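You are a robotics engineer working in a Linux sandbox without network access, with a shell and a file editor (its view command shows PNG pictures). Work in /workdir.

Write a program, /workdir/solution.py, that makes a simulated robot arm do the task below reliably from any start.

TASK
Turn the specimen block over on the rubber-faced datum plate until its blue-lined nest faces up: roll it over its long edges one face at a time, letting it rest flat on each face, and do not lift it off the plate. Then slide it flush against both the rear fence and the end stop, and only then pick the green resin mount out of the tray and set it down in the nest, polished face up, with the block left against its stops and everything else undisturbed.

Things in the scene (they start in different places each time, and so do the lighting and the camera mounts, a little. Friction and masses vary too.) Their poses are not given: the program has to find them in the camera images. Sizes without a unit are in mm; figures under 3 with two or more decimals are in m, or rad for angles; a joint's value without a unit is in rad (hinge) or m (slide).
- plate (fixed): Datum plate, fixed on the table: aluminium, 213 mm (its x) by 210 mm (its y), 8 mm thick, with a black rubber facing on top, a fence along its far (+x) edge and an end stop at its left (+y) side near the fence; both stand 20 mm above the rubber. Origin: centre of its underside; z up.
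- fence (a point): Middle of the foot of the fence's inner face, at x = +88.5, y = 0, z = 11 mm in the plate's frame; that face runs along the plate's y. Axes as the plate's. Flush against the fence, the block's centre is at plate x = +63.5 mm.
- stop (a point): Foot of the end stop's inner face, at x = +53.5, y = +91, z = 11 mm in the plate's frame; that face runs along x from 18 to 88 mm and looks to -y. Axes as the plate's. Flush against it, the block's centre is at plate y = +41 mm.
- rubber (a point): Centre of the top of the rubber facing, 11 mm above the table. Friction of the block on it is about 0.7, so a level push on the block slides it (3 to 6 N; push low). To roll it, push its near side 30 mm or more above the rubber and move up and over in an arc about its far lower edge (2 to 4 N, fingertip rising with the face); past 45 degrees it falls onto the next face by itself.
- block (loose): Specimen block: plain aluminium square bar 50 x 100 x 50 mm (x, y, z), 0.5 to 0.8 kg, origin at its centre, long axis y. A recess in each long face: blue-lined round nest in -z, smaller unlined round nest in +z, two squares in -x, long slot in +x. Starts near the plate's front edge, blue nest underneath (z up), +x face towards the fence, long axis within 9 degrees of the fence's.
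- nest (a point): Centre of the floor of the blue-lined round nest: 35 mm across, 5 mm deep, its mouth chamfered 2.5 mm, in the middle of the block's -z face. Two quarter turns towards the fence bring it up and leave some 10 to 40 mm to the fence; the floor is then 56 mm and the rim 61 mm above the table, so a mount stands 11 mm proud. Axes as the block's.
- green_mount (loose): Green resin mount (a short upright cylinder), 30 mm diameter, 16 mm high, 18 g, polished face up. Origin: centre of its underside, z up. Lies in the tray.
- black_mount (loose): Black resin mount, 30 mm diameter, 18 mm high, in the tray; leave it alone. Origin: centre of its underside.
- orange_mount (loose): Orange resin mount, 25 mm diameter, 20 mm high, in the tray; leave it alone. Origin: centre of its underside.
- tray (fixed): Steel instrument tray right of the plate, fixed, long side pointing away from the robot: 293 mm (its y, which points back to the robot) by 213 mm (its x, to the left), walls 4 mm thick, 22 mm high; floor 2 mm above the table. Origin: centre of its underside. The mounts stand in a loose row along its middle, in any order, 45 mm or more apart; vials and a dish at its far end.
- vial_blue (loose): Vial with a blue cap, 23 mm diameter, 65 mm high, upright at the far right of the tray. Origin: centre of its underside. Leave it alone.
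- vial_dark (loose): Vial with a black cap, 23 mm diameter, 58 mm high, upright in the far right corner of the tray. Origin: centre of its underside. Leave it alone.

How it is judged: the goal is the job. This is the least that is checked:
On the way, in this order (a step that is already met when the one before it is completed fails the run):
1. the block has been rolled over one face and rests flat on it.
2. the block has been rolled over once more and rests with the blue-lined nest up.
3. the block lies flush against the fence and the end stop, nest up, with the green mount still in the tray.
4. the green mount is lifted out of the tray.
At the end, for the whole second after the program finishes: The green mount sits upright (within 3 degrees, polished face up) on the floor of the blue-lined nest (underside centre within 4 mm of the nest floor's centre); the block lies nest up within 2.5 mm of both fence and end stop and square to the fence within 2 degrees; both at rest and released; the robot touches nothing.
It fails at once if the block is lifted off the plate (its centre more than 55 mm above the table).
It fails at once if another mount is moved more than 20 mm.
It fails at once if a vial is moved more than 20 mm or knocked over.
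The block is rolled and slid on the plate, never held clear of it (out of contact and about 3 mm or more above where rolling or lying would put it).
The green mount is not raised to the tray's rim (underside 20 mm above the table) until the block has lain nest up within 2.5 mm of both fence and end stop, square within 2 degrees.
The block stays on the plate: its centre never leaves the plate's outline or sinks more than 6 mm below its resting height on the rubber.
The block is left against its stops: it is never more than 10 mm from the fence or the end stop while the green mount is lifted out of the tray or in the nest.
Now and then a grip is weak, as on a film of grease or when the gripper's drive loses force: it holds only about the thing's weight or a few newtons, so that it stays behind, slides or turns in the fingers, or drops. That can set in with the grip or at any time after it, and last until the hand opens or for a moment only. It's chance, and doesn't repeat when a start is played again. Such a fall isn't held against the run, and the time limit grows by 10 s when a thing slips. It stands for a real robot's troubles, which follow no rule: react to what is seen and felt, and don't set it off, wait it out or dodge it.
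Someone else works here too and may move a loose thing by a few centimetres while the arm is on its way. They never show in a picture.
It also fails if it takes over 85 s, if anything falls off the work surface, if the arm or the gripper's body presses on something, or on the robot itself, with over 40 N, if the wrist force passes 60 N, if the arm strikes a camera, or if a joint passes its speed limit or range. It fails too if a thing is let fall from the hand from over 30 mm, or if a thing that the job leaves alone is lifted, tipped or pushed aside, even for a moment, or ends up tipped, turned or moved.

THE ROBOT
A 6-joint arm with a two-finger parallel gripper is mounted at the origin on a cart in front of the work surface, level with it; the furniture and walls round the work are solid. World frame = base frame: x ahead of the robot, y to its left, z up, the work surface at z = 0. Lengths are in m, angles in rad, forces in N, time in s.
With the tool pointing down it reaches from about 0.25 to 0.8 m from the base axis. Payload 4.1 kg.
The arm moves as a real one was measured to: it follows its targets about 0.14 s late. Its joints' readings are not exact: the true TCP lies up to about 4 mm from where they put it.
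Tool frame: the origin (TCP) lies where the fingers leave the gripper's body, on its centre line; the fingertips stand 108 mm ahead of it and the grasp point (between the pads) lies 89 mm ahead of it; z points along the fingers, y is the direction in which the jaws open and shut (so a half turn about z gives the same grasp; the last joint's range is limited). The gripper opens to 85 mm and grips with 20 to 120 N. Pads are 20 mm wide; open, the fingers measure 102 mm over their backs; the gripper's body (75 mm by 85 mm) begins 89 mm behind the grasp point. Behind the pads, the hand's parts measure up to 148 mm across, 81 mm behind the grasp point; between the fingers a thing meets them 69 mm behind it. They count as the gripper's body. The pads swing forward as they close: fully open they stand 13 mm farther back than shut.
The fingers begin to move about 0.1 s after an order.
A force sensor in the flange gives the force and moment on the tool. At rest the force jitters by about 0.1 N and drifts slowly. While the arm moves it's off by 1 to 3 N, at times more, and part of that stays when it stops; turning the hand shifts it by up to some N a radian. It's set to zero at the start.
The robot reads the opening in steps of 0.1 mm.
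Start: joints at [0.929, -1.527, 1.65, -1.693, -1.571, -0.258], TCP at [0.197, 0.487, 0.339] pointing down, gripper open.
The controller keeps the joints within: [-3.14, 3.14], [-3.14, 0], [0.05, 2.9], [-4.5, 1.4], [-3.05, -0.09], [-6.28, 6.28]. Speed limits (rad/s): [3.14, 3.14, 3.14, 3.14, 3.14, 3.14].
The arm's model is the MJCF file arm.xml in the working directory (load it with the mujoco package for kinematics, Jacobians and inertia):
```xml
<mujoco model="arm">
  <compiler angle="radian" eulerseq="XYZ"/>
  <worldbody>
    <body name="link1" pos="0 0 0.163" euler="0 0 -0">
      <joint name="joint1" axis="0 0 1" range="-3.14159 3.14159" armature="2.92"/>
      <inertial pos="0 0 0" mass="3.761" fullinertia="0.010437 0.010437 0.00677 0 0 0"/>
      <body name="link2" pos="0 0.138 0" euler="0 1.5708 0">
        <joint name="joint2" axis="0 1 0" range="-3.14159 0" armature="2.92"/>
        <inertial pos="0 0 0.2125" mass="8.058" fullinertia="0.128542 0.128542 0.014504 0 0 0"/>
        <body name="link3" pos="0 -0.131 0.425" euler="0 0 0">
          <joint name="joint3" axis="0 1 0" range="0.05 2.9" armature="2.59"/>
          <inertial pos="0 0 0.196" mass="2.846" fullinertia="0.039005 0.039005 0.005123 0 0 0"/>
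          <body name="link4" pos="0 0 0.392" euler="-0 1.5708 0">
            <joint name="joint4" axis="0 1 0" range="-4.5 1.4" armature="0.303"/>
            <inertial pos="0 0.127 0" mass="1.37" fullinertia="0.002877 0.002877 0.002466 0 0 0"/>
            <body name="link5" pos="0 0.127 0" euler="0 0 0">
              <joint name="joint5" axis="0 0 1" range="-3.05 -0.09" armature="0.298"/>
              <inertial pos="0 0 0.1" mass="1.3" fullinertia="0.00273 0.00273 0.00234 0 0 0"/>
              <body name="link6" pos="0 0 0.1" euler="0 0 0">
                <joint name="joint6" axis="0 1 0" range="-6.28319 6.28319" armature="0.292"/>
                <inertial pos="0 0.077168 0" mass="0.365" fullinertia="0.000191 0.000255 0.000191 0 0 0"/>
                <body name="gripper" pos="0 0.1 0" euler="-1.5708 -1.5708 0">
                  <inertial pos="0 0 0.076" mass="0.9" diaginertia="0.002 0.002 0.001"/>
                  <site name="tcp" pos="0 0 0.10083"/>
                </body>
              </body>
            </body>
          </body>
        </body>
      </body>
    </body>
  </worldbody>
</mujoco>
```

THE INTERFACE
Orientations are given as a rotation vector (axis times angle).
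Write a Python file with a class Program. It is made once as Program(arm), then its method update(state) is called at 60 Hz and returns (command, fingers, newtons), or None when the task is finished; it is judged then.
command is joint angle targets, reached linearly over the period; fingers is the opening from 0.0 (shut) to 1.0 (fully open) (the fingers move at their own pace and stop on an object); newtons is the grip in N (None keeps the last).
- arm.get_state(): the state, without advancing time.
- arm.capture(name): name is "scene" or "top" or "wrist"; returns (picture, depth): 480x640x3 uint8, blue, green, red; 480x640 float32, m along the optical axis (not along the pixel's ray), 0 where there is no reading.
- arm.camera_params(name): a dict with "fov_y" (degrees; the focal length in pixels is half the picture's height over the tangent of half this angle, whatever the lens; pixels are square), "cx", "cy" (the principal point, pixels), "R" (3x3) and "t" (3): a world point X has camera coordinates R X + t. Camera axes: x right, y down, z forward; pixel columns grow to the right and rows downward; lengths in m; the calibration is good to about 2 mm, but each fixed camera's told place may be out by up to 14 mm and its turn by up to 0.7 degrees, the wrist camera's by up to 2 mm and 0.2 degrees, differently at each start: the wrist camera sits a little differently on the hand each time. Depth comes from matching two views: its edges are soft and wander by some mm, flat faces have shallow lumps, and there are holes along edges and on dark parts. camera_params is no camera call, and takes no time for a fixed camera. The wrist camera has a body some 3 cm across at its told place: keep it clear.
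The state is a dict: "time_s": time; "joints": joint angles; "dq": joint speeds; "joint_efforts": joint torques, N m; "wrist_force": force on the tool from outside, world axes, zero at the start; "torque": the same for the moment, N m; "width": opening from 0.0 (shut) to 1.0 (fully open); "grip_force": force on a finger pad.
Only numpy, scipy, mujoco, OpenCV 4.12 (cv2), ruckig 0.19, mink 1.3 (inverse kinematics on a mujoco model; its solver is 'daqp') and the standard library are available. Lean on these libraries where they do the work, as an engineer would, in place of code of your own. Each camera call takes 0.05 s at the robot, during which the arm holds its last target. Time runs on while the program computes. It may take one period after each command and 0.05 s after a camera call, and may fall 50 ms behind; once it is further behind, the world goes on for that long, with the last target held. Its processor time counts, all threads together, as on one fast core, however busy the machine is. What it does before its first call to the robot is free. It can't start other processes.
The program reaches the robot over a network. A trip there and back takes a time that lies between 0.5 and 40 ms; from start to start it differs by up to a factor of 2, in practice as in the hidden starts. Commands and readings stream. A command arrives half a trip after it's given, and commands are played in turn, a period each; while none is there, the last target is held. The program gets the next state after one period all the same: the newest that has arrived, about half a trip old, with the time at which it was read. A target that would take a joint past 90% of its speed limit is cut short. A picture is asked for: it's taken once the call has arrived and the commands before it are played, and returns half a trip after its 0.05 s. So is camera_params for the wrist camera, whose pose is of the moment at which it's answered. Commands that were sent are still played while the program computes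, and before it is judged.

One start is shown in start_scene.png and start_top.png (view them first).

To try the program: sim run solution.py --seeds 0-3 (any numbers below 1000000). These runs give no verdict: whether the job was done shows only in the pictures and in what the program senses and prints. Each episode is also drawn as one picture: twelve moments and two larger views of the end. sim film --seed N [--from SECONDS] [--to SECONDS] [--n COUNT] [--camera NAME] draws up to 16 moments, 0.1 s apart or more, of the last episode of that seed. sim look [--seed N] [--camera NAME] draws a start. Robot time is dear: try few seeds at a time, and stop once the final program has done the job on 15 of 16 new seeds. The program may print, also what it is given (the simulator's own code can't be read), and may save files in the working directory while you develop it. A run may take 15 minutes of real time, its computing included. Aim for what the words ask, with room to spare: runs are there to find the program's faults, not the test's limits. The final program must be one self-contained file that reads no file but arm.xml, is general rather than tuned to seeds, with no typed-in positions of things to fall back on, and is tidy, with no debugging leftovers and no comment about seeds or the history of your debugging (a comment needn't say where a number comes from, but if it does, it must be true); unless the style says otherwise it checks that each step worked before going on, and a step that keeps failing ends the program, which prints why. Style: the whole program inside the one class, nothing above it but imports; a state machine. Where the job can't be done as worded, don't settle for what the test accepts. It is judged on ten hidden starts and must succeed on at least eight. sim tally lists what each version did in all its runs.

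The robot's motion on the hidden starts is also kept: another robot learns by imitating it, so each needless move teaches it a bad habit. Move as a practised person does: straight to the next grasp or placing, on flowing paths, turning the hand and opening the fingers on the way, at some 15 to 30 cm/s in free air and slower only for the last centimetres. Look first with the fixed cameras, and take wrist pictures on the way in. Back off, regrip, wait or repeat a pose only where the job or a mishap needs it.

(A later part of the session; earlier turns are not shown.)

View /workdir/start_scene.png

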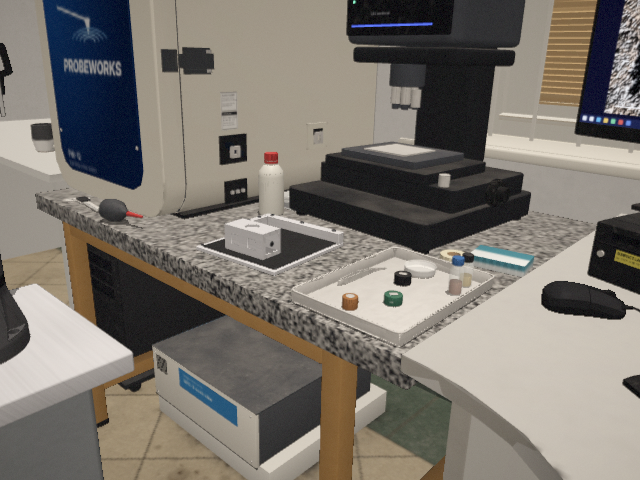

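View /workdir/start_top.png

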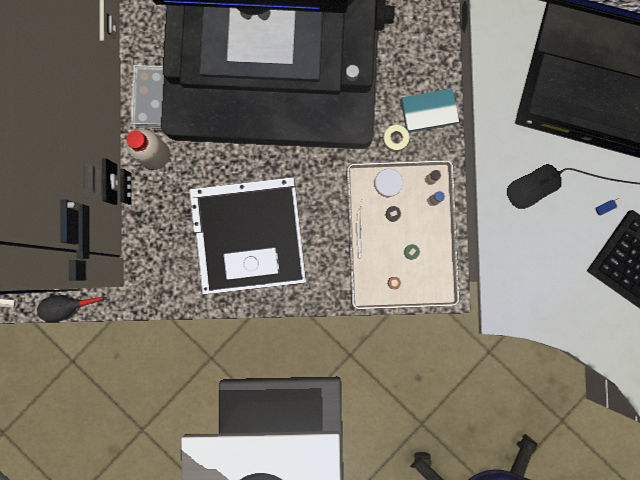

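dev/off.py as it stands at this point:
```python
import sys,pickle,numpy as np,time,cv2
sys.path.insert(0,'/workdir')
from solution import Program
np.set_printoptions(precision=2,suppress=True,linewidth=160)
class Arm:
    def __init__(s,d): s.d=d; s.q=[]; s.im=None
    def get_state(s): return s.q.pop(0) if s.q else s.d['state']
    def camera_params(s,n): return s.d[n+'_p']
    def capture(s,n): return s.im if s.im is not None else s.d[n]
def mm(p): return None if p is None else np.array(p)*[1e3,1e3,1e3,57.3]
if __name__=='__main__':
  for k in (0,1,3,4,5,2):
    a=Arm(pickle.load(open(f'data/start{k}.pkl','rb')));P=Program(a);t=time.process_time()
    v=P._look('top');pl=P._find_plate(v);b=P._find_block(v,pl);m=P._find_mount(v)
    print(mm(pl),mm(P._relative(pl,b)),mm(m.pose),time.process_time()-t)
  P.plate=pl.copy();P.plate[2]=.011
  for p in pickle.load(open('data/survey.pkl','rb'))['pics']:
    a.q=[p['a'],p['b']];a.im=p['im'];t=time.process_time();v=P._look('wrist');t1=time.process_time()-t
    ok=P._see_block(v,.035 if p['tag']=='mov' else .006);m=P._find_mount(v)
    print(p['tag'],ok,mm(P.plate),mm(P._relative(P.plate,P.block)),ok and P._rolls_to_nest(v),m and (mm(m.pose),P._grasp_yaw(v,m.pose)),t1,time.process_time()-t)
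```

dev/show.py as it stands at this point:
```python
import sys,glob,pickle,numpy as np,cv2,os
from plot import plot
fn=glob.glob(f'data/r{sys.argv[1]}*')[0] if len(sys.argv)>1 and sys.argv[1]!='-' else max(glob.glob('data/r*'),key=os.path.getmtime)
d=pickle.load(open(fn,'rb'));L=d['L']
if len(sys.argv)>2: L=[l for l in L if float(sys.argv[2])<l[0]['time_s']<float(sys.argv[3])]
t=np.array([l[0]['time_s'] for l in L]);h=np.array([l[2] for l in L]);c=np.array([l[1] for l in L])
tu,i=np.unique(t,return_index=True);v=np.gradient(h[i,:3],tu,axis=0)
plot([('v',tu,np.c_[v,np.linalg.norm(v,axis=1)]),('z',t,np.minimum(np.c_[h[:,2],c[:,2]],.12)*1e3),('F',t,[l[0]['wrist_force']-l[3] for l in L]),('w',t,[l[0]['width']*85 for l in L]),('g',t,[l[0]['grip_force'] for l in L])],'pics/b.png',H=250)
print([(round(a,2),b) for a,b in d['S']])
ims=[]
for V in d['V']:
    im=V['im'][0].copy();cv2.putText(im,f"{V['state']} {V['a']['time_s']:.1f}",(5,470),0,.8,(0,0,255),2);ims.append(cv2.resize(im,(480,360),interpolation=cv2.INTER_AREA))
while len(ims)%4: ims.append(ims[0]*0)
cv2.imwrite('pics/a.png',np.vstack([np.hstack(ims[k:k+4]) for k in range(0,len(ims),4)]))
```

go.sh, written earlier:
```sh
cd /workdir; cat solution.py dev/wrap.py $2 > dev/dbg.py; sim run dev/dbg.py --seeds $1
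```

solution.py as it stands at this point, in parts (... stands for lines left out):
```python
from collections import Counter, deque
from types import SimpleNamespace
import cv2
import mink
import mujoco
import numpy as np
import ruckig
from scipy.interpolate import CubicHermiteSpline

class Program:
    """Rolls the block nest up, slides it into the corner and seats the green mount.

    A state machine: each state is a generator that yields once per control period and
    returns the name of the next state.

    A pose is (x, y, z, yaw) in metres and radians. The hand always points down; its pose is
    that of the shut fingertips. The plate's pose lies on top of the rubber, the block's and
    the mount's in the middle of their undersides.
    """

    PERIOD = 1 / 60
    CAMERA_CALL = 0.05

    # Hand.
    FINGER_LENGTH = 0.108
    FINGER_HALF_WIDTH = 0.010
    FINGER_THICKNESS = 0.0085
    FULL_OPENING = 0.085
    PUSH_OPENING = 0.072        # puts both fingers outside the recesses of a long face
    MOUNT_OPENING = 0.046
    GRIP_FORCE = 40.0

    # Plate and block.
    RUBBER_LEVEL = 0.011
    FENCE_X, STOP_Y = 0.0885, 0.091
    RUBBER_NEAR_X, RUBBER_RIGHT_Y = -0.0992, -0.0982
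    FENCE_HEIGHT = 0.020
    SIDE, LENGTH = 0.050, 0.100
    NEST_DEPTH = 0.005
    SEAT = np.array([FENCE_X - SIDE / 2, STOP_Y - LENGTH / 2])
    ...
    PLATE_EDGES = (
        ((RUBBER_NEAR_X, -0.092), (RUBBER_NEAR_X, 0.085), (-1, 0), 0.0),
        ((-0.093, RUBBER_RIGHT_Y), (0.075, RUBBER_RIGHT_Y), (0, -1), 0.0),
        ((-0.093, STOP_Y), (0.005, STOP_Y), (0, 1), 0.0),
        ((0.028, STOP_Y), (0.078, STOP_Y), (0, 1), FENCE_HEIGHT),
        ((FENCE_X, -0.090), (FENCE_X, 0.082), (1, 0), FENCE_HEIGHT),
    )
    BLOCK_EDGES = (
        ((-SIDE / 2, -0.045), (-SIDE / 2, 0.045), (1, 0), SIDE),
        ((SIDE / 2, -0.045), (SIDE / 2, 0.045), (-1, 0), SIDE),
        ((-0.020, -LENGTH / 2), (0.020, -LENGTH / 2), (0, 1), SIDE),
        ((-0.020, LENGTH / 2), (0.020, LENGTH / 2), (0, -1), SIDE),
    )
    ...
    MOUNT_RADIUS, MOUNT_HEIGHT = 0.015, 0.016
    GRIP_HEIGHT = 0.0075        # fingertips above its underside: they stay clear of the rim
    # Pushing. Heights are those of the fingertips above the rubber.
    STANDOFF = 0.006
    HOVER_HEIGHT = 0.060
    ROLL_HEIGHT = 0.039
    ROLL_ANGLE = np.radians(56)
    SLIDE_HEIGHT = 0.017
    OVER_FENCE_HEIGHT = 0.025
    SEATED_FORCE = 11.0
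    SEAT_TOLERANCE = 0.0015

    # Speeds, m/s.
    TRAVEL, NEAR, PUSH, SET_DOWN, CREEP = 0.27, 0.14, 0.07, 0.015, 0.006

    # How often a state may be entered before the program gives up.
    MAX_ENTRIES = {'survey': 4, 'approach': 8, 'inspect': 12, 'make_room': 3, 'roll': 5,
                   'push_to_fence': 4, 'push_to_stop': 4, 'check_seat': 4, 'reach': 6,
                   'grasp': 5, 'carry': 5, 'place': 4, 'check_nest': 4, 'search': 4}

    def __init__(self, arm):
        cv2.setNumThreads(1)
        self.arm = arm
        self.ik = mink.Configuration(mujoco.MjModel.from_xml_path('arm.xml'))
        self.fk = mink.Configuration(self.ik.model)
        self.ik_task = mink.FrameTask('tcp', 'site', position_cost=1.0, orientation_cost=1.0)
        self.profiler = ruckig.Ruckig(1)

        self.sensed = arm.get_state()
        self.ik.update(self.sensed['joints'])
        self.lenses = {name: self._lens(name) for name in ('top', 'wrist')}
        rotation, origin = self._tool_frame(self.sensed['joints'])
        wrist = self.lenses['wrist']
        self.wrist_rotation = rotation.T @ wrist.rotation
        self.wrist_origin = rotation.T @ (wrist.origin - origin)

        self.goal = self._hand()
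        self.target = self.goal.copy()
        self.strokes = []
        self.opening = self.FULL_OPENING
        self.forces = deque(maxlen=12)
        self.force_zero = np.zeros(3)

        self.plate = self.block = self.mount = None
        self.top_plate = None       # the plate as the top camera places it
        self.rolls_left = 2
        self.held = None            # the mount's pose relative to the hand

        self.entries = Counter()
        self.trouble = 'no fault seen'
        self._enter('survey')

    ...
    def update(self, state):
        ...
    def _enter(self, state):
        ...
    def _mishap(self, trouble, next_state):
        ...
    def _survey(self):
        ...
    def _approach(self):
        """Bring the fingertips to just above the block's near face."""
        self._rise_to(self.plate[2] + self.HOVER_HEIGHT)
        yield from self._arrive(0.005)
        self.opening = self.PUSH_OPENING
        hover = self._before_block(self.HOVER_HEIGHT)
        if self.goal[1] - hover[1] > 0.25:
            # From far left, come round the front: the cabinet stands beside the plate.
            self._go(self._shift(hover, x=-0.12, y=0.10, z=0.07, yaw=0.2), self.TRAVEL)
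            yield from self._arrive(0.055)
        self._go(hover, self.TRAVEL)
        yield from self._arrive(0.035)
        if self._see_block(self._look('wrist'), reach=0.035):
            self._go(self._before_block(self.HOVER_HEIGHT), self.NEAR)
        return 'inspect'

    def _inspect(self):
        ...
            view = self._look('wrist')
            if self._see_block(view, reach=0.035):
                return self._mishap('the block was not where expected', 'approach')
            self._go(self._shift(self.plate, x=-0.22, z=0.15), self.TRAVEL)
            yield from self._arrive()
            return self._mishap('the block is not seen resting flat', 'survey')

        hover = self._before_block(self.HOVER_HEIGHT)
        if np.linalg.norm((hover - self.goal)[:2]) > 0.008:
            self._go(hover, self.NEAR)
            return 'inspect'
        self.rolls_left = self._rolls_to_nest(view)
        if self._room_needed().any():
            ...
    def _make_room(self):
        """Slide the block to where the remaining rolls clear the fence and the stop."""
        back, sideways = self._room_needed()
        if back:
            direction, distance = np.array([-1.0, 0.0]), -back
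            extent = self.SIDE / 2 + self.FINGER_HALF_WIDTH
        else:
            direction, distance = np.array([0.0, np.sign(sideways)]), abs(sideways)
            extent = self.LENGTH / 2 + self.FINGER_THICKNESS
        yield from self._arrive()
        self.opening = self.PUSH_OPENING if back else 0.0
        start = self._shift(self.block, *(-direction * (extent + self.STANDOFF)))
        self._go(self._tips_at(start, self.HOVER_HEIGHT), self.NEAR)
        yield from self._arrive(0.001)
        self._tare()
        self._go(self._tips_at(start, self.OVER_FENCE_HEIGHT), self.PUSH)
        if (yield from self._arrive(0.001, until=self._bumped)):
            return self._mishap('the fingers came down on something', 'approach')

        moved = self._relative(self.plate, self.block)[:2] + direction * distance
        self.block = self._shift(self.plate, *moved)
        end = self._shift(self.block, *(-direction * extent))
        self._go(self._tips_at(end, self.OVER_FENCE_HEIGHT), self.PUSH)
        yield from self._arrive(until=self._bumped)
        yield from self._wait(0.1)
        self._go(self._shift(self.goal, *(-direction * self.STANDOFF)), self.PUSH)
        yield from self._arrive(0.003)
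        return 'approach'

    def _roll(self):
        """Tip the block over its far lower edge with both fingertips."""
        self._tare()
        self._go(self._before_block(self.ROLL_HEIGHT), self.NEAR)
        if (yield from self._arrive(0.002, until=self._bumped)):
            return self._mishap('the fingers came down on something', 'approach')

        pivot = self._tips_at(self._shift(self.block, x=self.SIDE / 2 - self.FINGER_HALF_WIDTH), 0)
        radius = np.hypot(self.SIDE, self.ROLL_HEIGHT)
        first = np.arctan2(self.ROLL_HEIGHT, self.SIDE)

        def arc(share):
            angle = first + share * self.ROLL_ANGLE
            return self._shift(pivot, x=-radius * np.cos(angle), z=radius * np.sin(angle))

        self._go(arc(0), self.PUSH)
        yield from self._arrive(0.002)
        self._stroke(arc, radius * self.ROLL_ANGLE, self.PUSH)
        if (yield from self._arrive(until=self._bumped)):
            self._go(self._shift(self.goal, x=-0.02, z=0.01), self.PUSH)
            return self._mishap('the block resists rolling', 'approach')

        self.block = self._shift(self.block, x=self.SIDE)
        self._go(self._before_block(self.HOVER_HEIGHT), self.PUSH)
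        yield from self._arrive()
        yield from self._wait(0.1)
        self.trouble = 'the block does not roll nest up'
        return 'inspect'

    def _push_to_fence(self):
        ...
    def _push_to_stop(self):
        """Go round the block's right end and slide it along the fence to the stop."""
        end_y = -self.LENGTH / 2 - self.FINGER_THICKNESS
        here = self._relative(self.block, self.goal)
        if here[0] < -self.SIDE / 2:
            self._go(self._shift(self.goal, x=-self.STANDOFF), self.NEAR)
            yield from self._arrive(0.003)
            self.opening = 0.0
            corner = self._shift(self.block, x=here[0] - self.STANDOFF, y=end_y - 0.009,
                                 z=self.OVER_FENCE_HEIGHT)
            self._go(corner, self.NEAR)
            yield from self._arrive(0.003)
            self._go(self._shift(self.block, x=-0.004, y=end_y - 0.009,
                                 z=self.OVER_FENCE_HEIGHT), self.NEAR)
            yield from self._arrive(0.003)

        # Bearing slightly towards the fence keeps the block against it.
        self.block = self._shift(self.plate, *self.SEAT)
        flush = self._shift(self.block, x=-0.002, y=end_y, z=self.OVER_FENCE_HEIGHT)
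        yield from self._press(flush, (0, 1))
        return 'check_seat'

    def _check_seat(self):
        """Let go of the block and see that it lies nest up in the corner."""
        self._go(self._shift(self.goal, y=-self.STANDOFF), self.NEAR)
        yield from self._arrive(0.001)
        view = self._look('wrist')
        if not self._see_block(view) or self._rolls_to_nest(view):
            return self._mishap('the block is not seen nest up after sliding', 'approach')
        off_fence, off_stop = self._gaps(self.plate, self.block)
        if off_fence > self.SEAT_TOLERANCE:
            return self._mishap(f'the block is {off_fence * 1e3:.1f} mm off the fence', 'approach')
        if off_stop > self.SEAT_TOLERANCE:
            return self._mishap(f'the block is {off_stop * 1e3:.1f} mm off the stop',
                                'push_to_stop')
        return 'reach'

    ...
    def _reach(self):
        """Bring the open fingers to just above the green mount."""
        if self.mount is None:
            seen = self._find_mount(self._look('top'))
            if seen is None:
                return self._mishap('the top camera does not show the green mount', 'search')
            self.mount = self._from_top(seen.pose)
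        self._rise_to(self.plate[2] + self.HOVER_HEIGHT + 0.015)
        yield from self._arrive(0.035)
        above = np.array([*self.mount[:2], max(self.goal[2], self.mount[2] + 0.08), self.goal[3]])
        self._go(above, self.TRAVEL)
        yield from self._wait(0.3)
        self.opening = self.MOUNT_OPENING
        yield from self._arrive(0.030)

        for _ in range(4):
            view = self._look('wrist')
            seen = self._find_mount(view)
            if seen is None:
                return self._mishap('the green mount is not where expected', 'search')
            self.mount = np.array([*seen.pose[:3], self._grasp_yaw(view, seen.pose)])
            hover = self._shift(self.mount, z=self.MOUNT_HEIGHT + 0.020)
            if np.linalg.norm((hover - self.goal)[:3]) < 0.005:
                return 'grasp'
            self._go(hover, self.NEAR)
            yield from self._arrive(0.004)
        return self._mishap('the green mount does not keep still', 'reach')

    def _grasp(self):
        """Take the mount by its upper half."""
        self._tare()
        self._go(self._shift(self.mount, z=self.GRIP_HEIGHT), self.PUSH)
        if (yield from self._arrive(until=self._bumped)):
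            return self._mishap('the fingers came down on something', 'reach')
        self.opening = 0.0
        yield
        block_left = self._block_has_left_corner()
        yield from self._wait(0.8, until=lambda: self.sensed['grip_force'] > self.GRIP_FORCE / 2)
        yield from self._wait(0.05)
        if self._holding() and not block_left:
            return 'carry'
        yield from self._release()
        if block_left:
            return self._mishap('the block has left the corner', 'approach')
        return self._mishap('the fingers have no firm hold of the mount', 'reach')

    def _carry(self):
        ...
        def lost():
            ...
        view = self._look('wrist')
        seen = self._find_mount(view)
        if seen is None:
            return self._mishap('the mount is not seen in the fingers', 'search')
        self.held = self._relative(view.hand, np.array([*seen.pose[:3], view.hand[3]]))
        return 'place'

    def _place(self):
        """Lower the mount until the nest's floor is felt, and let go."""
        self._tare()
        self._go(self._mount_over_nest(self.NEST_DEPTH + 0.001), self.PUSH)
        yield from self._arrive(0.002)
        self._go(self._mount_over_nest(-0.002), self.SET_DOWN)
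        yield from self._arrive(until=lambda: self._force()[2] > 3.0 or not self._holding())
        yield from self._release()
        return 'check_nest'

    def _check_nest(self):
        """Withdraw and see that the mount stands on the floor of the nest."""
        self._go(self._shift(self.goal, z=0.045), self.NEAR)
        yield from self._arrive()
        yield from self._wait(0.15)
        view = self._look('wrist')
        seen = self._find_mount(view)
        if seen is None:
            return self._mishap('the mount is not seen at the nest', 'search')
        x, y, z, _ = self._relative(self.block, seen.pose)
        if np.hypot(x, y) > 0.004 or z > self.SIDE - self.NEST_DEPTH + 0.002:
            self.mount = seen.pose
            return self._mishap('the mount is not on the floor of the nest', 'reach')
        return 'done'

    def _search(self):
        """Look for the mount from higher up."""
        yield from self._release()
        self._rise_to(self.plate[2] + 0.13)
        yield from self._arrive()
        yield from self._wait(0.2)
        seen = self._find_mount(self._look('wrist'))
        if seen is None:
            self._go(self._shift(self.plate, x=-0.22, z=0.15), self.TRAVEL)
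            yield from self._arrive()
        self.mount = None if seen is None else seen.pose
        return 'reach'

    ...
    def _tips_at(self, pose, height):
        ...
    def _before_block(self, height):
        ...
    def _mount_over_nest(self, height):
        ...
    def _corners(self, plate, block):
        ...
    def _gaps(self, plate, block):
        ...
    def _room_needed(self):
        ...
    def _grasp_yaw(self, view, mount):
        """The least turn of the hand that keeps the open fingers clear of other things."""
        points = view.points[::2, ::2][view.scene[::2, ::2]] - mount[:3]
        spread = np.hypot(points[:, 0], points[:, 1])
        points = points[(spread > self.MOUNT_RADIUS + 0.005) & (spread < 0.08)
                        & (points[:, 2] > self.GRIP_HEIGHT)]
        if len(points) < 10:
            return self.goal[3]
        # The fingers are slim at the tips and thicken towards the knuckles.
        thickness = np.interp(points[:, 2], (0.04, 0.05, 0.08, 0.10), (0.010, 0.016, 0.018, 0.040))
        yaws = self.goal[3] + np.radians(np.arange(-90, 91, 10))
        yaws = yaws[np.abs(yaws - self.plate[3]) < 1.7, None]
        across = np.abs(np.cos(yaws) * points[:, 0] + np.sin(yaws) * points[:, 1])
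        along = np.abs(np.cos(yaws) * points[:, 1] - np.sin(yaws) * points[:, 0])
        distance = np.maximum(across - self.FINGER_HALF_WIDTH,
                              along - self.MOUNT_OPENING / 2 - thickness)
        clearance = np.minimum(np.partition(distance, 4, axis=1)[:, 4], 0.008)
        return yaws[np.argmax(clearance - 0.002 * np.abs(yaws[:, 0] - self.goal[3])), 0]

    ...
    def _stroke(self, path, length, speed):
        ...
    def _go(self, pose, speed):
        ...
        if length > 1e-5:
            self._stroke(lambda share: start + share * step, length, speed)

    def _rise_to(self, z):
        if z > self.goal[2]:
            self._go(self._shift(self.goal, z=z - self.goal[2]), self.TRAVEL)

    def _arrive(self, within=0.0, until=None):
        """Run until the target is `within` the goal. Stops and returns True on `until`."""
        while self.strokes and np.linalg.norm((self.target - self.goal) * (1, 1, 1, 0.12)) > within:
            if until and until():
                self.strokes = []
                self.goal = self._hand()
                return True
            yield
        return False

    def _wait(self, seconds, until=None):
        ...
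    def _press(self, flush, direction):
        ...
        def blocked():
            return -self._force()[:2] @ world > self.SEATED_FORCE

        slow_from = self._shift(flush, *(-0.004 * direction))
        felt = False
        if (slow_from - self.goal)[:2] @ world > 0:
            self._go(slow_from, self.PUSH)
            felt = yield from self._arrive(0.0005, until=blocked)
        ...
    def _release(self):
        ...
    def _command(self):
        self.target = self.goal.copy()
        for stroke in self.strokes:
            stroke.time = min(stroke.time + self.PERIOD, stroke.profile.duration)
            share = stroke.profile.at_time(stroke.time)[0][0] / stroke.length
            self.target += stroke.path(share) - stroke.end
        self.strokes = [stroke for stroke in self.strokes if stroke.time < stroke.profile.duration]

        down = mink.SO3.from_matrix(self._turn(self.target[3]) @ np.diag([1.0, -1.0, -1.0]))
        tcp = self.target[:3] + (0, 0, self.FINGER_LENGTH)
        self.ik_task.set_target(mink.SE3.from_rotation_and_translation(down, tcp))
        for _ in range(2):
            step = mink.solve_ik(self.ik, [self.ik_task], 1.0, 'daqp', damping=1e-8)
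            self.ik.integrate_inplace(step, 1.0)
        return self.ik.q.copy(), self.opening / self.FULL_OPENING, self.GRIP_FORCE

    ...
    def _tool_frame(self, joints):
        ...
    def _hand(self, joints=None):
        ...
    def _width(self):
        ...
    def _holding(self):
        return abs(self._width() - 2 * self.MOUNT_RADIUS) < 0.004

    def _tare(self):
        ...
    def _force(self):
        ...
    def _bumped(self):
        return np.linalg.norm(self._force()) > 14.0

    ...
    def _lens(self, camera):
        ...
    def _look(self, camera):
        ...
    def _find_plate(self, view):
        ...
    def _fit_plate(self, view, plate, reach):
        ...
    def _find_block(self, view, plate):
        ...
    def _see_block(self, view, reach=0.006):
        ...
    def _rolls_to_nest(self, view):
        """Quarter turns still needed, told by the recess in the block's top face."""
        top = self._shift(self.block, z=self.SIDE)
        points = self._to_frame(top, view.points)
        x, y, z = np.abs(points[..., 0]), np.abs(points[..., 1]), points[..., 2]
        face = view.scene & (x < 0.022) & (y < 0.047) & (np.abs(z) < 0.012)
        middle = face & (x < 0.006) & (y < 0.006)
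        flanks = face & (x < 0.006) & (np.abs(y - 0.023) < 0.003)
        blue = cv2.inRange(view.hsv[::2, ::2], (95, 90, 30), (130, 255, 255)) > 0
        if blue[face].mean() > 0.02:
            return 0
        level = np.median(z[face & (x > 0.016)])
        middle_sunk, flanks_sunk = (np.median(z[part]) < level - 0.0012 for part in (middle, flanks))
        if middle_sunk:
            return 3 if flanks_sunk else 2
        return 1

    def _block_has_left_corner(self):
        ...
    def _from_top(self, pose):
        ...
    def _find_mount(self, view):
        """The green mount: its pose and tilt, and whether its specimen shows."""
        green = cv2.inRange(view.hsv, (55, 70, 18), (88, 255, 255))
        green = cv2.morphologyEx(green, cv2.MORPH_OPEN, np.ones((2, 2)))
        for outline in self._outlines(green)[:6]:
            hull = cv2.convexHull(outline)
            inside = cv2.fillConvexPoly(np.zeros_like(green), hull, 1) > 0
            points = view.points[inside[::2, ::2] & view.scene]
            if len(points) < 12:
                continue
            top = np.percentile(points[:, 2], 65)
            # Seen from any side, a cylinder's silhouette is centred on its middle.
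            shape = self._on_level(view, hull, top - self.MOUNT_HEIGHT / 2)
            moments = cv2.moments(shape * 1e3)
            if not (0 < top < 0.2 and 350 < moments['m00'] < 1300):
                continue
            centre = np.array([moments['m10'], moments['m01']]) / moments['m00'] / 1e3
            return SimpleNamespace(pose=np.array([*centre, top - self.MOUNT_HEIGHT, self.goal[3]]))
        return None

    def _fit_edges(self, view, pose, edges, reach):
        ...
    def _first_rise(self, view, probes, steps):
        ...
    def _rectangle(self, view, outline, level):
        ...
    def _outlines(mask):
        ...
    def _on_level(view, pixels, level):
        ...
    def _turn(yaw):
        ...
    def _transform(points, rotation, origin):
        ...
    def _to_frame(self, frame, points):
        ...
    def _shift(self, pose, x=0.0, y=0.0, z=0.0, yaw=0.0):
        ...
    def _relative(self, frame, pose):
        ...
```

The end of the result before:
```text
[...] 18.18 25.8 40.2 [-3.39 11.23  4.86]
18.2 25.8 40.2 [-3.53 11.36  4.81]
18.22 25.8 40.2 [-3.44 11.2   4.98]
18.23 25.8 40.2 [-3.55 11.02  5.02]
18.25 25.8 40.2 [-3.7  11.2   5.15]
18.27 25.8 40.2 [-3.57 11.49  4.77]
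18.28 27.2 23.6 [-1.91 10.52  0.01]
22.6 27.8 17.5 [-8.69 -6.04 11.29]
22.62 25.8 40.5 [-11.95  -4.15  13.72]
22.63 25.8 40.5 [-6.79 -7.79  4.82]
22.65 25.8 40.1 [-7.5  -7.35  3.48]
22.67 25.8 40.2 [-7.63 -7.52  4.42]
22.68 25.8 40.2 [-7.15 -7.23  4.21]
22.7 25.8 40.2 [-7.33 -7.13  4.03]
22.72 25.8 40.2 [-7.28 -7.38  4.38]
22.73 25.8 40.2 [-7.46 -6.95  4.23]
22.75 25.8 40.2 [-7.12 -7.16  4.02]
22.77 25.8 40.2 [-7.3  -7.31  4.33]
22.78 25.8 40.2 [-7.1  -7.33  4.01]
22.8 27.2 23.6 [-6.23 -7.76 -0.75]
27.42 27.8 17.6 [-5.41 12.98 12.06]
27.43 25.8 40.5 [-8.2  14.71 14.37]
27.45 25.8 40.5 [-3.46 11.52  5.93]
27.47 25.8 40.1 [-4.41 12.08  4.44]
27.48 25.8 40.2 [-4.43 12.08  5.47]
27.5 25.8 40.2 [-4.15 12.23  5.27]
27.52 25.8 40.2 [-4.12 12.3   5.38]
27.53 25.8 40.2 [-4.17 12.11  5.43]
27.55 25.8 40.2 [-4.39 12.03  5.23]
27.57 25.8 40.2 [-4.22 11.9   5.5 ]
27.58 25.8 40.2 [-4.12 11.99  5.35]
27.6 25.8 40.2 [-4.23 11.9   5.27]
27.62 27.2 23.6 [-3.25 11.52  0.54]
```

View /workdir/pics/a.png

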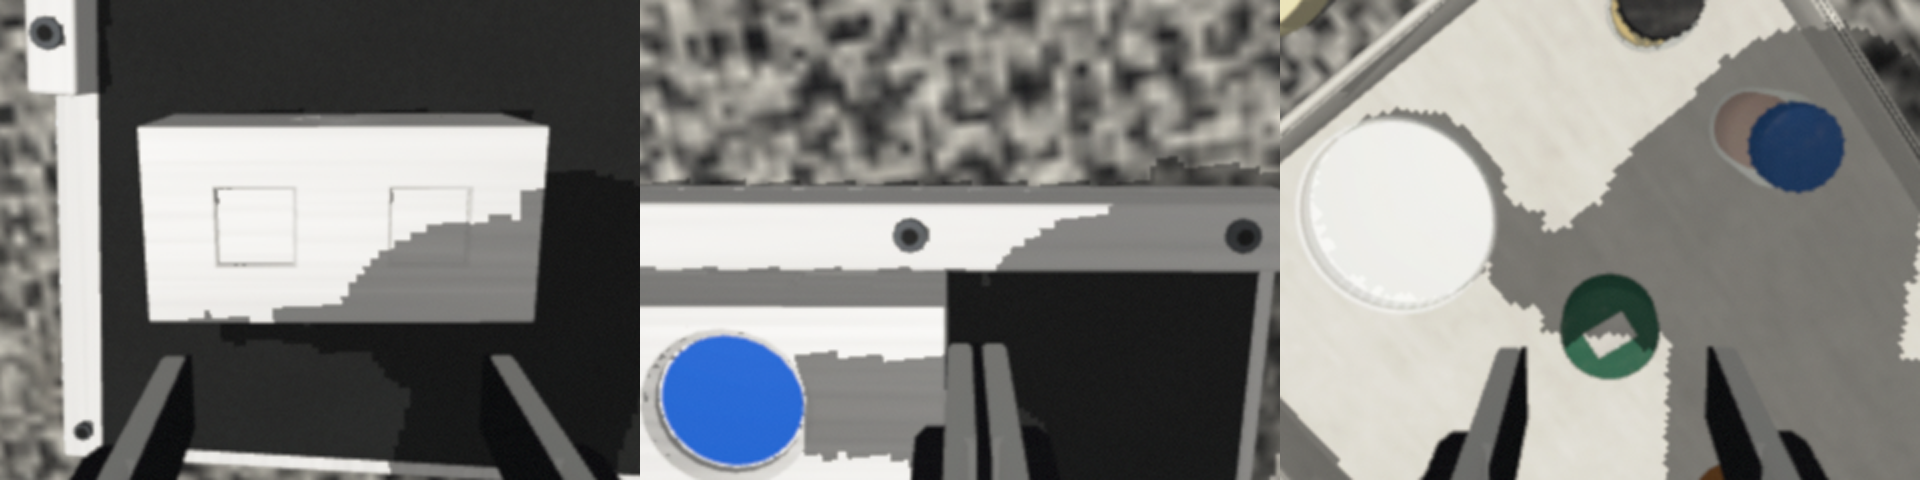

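```bash
cd /workdir; python - <<'E'
s=open('solution.py').read()
def rep(a,b):
    global s
    assert s.count(a)==1,(a,s.count(a)); s=s.replace(a,b)
def sect(a,b,new):
    global s
    i=s.index(a);j=s.index(b,i);s=s[:i]+new+s[j:]
rep("The hand always points down; its pose is\n    that of the shut fingertips. The plate's pose lies on top of the rubber, the block's and\n    the mount's in the middle of their undersides.",
    "The hand points down, but for a slight\n    lean when it pushes; its pose is that of the shut fingertips. The plate's pose lies on top\n    of the rubber, the block's and the mount's in the middle of their undersides.")
rep("GRIP_FORCE = 40.0","GRIP_FORCE = 30.0")
rep("    SEATED_FORCE = 11.0\n","    LEAN = np.radians(5)        # the tips lead, so that the block is not pushed by its top edge\n    SEATED_FORCE = 13.0\n    BUMP_FORCE = 18.0\n")
rep("0.015, 0.006\n","0.015, 0.011\n")
rep("        self.forces = deque","        self.lean = self.lean_goal = 0.0\n        self.forces = deque")
rep("relative to the hand\n","relative to the hand\n        self.placed = False\n")
sect("        self._rise_to(self.plate[2] + self.HOVER_HEIGHT)\n","        self._go(hover, self.TRAVEL)","""        self._rise_to(self.plate[2] + self.HOVER_HEIGHT + 0.005)
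        yield from self._arrive(0.005)
        self.opening, self.lean_goal = self.PUSH_OPENING, self.LEAN
        hover = self._before_block(self.HOVER_HEIGHT + self.placed * self.MOUNT_HEIGHT)
        if self.goal[1] - hover[1] > 0.25:
            # From far left, come round the front: the cabinet stands beside the plate.
            self._go(hover + (-0.13, 0.08, 0.07, 0.15), self.TRAVEL)
            yield from self._arrive(0.055)
""")
rep("hover = self._before_block(self.HOVER_HEIGHT + self.placed * self.MOUNT_HEIGHT)","hover = self._before_block(self.HOVER_HEIGHT)")
rep("        self.opening = self.PUSH_OPENING if back else 0.0\n","        self.opening, self.lean_goal = (self.PUSH_OPENING, -self.LEAN) if back else (0.0, 0.0)\n")
rep("self._shift(self.block, x=-0.004, y=end_y - 0.009,","self._shift(self.block, x=-0.003, y=end_y - 0.009,")
rep("x=-0.002, y=end_y, z=self.OVER","x=-0.0023, y=end_y, z=self.OVER")
rep("""                                'push_to_stop')
        return 'reach'""","""                                'push_to_stop')
        return 'check_nest' if self.placed else 'reach'""")
sect("        self._rise_to(self.plate[2] + self.HOVER_HEIGHT + 0.015)","        for _ in range(4):","""        self.lean_goal = 0.0
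        above = np.array([*self.mount[:2], self.mount[2] + 0.075, self.goal[3]])
        yield from self._cross_to(above, self.plate[2] + self.HOVER_HEIGHT)
        self.opening = self.MOUNT_OPENING
        yield from self._arrive(0.025)

""")
rep("""            self.mount = np.array([*seen.pose[:3], self._grasp""","""            if not seen.face_up:
                return self._mishap('the green mount is not seen polished face up', 'search')
            self.mount = np.array([*seen.pose[:3], self._grasp""")
sect("        if self._holding() and not block_left:","    def _place",'''        firm = self.sensed['grip_force'] > self.GRIP_FORCE / 2
        if self._holding() and firm and not block_left:
            return 'carry'
        missed = not self._holding()
        yield from self._release()
        if block_left:
            return self._mishap('the block has left the corner', 'approach')
        if missed:
            return self._mishap('the fingers missed the mount', 'reach')
        return self._mishap('the grip is weak', 'grasp')

    def _carry(self):
        """Lift the mount, carry it to the nest and see how it sits in the fingers."""
        def lost():
            return not self._holding()

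        self.held = self._relative(self.goal, self.mount)
        over_nest = self._mount_over_nest(0.017)
        if ((yield from self._cross_to(over_nest, over_nest[2], until=lost))
                or (yield from self._arrive(0.001, until=lost))):
            return self._mishap('the mount slipped from the fingers', 'search')
        view = self._look('wrist')
        seen = self._find_mount(view)
        if seen is not None and np.linalg.norm((seen.pose - view.hand)[:3]) < 0.02:
            self.held = self._relative(view.hand, seen.pose)
        return 'place'

''')
rep("""        yield from self._arrive(0.002)
        self._go(self._mount_over_nest(-0.002)""","""        yield from self._arrive(0.002, until=self._bumped)
        self._go(self._mount_over_nest(-0.002)""")
sect("    def _check_nest","    def _search",'''    def _check_nest(self):
        """Withdraw and see that the mount stands in the nest and the block has stayed put."""
        above = self._shift(self.block, z=self.SIDE + 0.055)
        yield from self._cross_to(above, above[2])
        yield from self._arrive()
        yield from self._wait(0.1)
        view = self._look('wrist')
        self._see_block(view)
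        seen = self._find_mount(view)
        if seen is None:
            return self._mishap('the mount is not seen at the nest', 'search')
        self.mount = seen.pose
        x, y, z, _ = self._relative(self.block, seen.pose)
        self.placed = (seen.face_up and np.hypot(x, y) < 0.004
                       and abs(z - self.SIDE + self.NEST_DEPTH) < 0.0015)
        if not self.placed:
            return self._mishap('the mount does not stand on the floor of the nest', 'reach')
        if max(self._gaps(self.plate, self.block)) > self.SEAT_TOLERANCE + 0.0005:
            return self._mishap('the block has come off its stops', 'approach')
        return 'done'

''')
rep("""        points = view.points[::2, ::2][view.scene[::2, ::2]] - mount[:3]
""","""        # Depth is smeared across silhouettes, so only pixels with level neighbours count.
        jump = cv2.morphologyEx(view.depth[::2, ::2], cv2.MORPH_GRADIENT, np.ones((3, 3)))
        solid = (cv2.erode(view.scene.astype(np.uint8), np.ones((3, 3))) > 0) & (jump < 0.008)
        points = view.points[solid]
        points = points[np.abs(points[:, 0] - mount[0]) < 0.08] - mount[:3]
""")
rep("np.partition(distance, 4, axis=1)[:, 4], 0.008)","np.partition(distance, 9, axis=1)[:, 9], 0.010)")
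rep("""    def _arrive(self""",'''    def _cross_to(self, pose, clear_z, until=None):
        """Rise to `clear_z` and set off for `pose`. Returns True if stopped by `until`."""
        distance = np.linalg.norm((pose - self.goal)[:2])
        self._rise_to(clear_z)
        if (yield from self._arrive(min(0.04, 0.15 * distance + 0.003), until)):
            return True
        self._go(pose, self.TRAVEL)
        return False

    def _arrive(self''')
rep("felt = yield from self._arrive(0.0005, until=blocked)","felt = yield from self._arrive(0.0005, until=self._bumped)")
sect("        down = mink.SO3","        self.ik_task.set_target","""        self.lean += np.clip(0.08 * (self.lean_goal - self.lean), -0.003, 0.003)
        down = mink.SO3.from_rpy_radians(np.pi, -self.lean, self.target[3])
        tcp = self.target[:3] - down.apply(np.array([0, 0, self.FINGER_LENGTH]))
""")
rep("""        return abs(self._width() - 2 * self.MOUNT_RADIUS) < 0.004""","""        # The fingers flex under the grip, so the opening reads less than the mount's diameter.
        return -0.008 < self._width() - 2 * self.MOUNT_RADIUS < 0.004""")
rep("self._force()) > 14.0","self._force()) > self.BUMP_FORCE")
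rep("if blue[face].mean() > 0.02:","if self.placed or blue[face].mean() > 0.05:")
rep("its pose and tilt, and whether its specimen shows.","its pose, and whether the specimen in its polished face shows.")
rep("""            return SimpleNamespace(pose=np.array([*centre, top - self.MOUNT_HEIGHT, self.goal[3]]))
""","""            pose = np.array([*centre, top - self.MOUNT_HEIGHT, self.goal[3]])
            core = cv2.erode(inside.astype(np.uint8), np.ones((5, 5))) > 0
            specimen = np.count_nonzero(core & (green == 0)) / np.count_nonzero(inside)
            return SimpleNamespace(pose=pose, face_up=specimen > 0.04)
""")
open('solution.py','w').write(s)
E
cat > dev/replay.py <<'E'
from off import *
import glob,os
def load(key):
    fn=glob.glob(f'data/r{key}*')[0]
    d=pickle.load(open(fn,'rb'));raw=dict(d['raw'])
    a=Arm(dict(state=d['L'][0][0],top_p=raw['top'],wrist_p=raw['wrist']));P=Program(a)
    for V in d['V']:
        a.q=[V['a'],V['b']];a.im=V['im'];P.plate=V['plate'];P.block=V['block'];P.goal=V['goal'].copy()
        yield P,V,P._look(V['cam'])
if __name__=='__main__':
    for P,V,v in load(sys.argv[1]):
        t=time.process_time();m=P._find_mount(v)
        if V['cam']=='wrist' and m: print(V['state'],round(V['a']['time_s'],1),mm(m.pose),m.face_up,np.degrees(P._grasp_yaw(v,m.pose)-P.goal[3]),time.process_time()-t)
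E
python dev/replay.py 17814; sh dev/go.sh 0; python dev/show.py
```

View /workdir/pics/b.png

View /workdir/pics/a.png

```text
reach 14.1 [ 594.63 -302.65    4.75   -6.39] True 0.0 0.013808259999999795
reach 14.9 [ 594.9  -301.71    4.93  -46.4 ] True 0.0 0.01163603000000002
reach 19.1 [ 593.39 -302.64    5.02   43.61] True 0.0 0.013132720000000209
reach 20.3 [ 593.62 -301.19    5.02  -26.4 ] True 0.0 0.014132530000000365
reach 23.6 [ 594.17 -300.67    4.98  -86.4 ] True 0.0 0.008368270000000066
reach 24.8 [ 592.7  -301.14    4.92  -16.39] True 0.0 0.010904580000000053
reach 28.4 [ 591.29 -302.4     4.9    53.61] True 0.0 0.008113369999999787
reach 29.3 [ 591.05 -301.29    4.89    3.61] True 0.0 0.011786059999999932
reach 32.3 [ 591.35 -300.95    4.16  -46.4 ] True 0.0 0.00941736999999998
reach 33.5 [ 590.39 -302.22    4.88   23.61] True 0.0 0.010514590000000101
reach 37.4 [ 590.63 -301.56    4.08  -56.4 ] True 0.0 0.00962980999999985
reach 38.6 [ 589.67 -302.72    4.95   13.61] True 0.0 0.009509709999999671
seed 0: ran (19.13 s, 0.05 s of it while the program computed)
  peaks (forces smoothed over 0.04 s; joint_speed as a share of its limit): {'wrist_N': 26.22, 'joint_speed': 0.25}
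  printed:
    2.82 roll block [-56.8, 12.9, -0.0, 3.6] plate [565.6, -37.3, 13.8, -6.5] rolls 2 gaps [123.5  29.8]
    4.95 roll block [-7.8, 16.0, -0.0, 3.6] plate [565.8, -37.5, 13.8, -6.5] rolls 1 gaps [74.5 26.7]
    7.08 push_to_fence block [41.1, 19.0, -0.0, 3.7] plate [566.0, -37.6, 13.6, -6.5] rolls 0 gaps [25.7 23.7]
    8.82 push_to_stop hand [-33.6, 0.0, 8.6, 0.0]
    11.27 check_seat hand [-2.7, -58.1, 25.0, -0.1]
    11.47 reach block [63.2, 41.5, -0.0, -0.1] plate [565.7, -38.1, 13.9, -6.4] rolls 0 gaps [ 0.4 -0.5]
    13.09 grasp mount [594.3, -302.4, 4.8, -6.6]
    14.06 carry w 0.0266 g 30.4
    15.86 place held [-0.2, 0.4, -7.8, -0.0]
    16.98 check_nest hand [0.2, -0.5, 52.9, -0.0]
    17.71 done mount in block [0.4, 0.7, 45.6, 0.3] {'face_up': np.True_}
    Done: the green mount is in the nest and the block is against its stops.
    log 18063_344
seed 0 drawn, picture: /workdir/pics/film_9_0.png
1 run
[(0.0, 'survey'), (0.01, 'approach'), (2.5, 'inspect'), (2.82, 'roll'), (4.95, 'inspect'), (4.95, 'roll'), (7.08, 'inspect'), (7.08, 'push_to_fence'), (8.82, 'push_to_stop'), (11.27, 'check_seat'), (11.47, 'reach'), (13.09, 'grasp'), (14.06, 'carry'), (15.86, 'place'), (16.98, 'check_nest'), (17.71, 'done')]
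```

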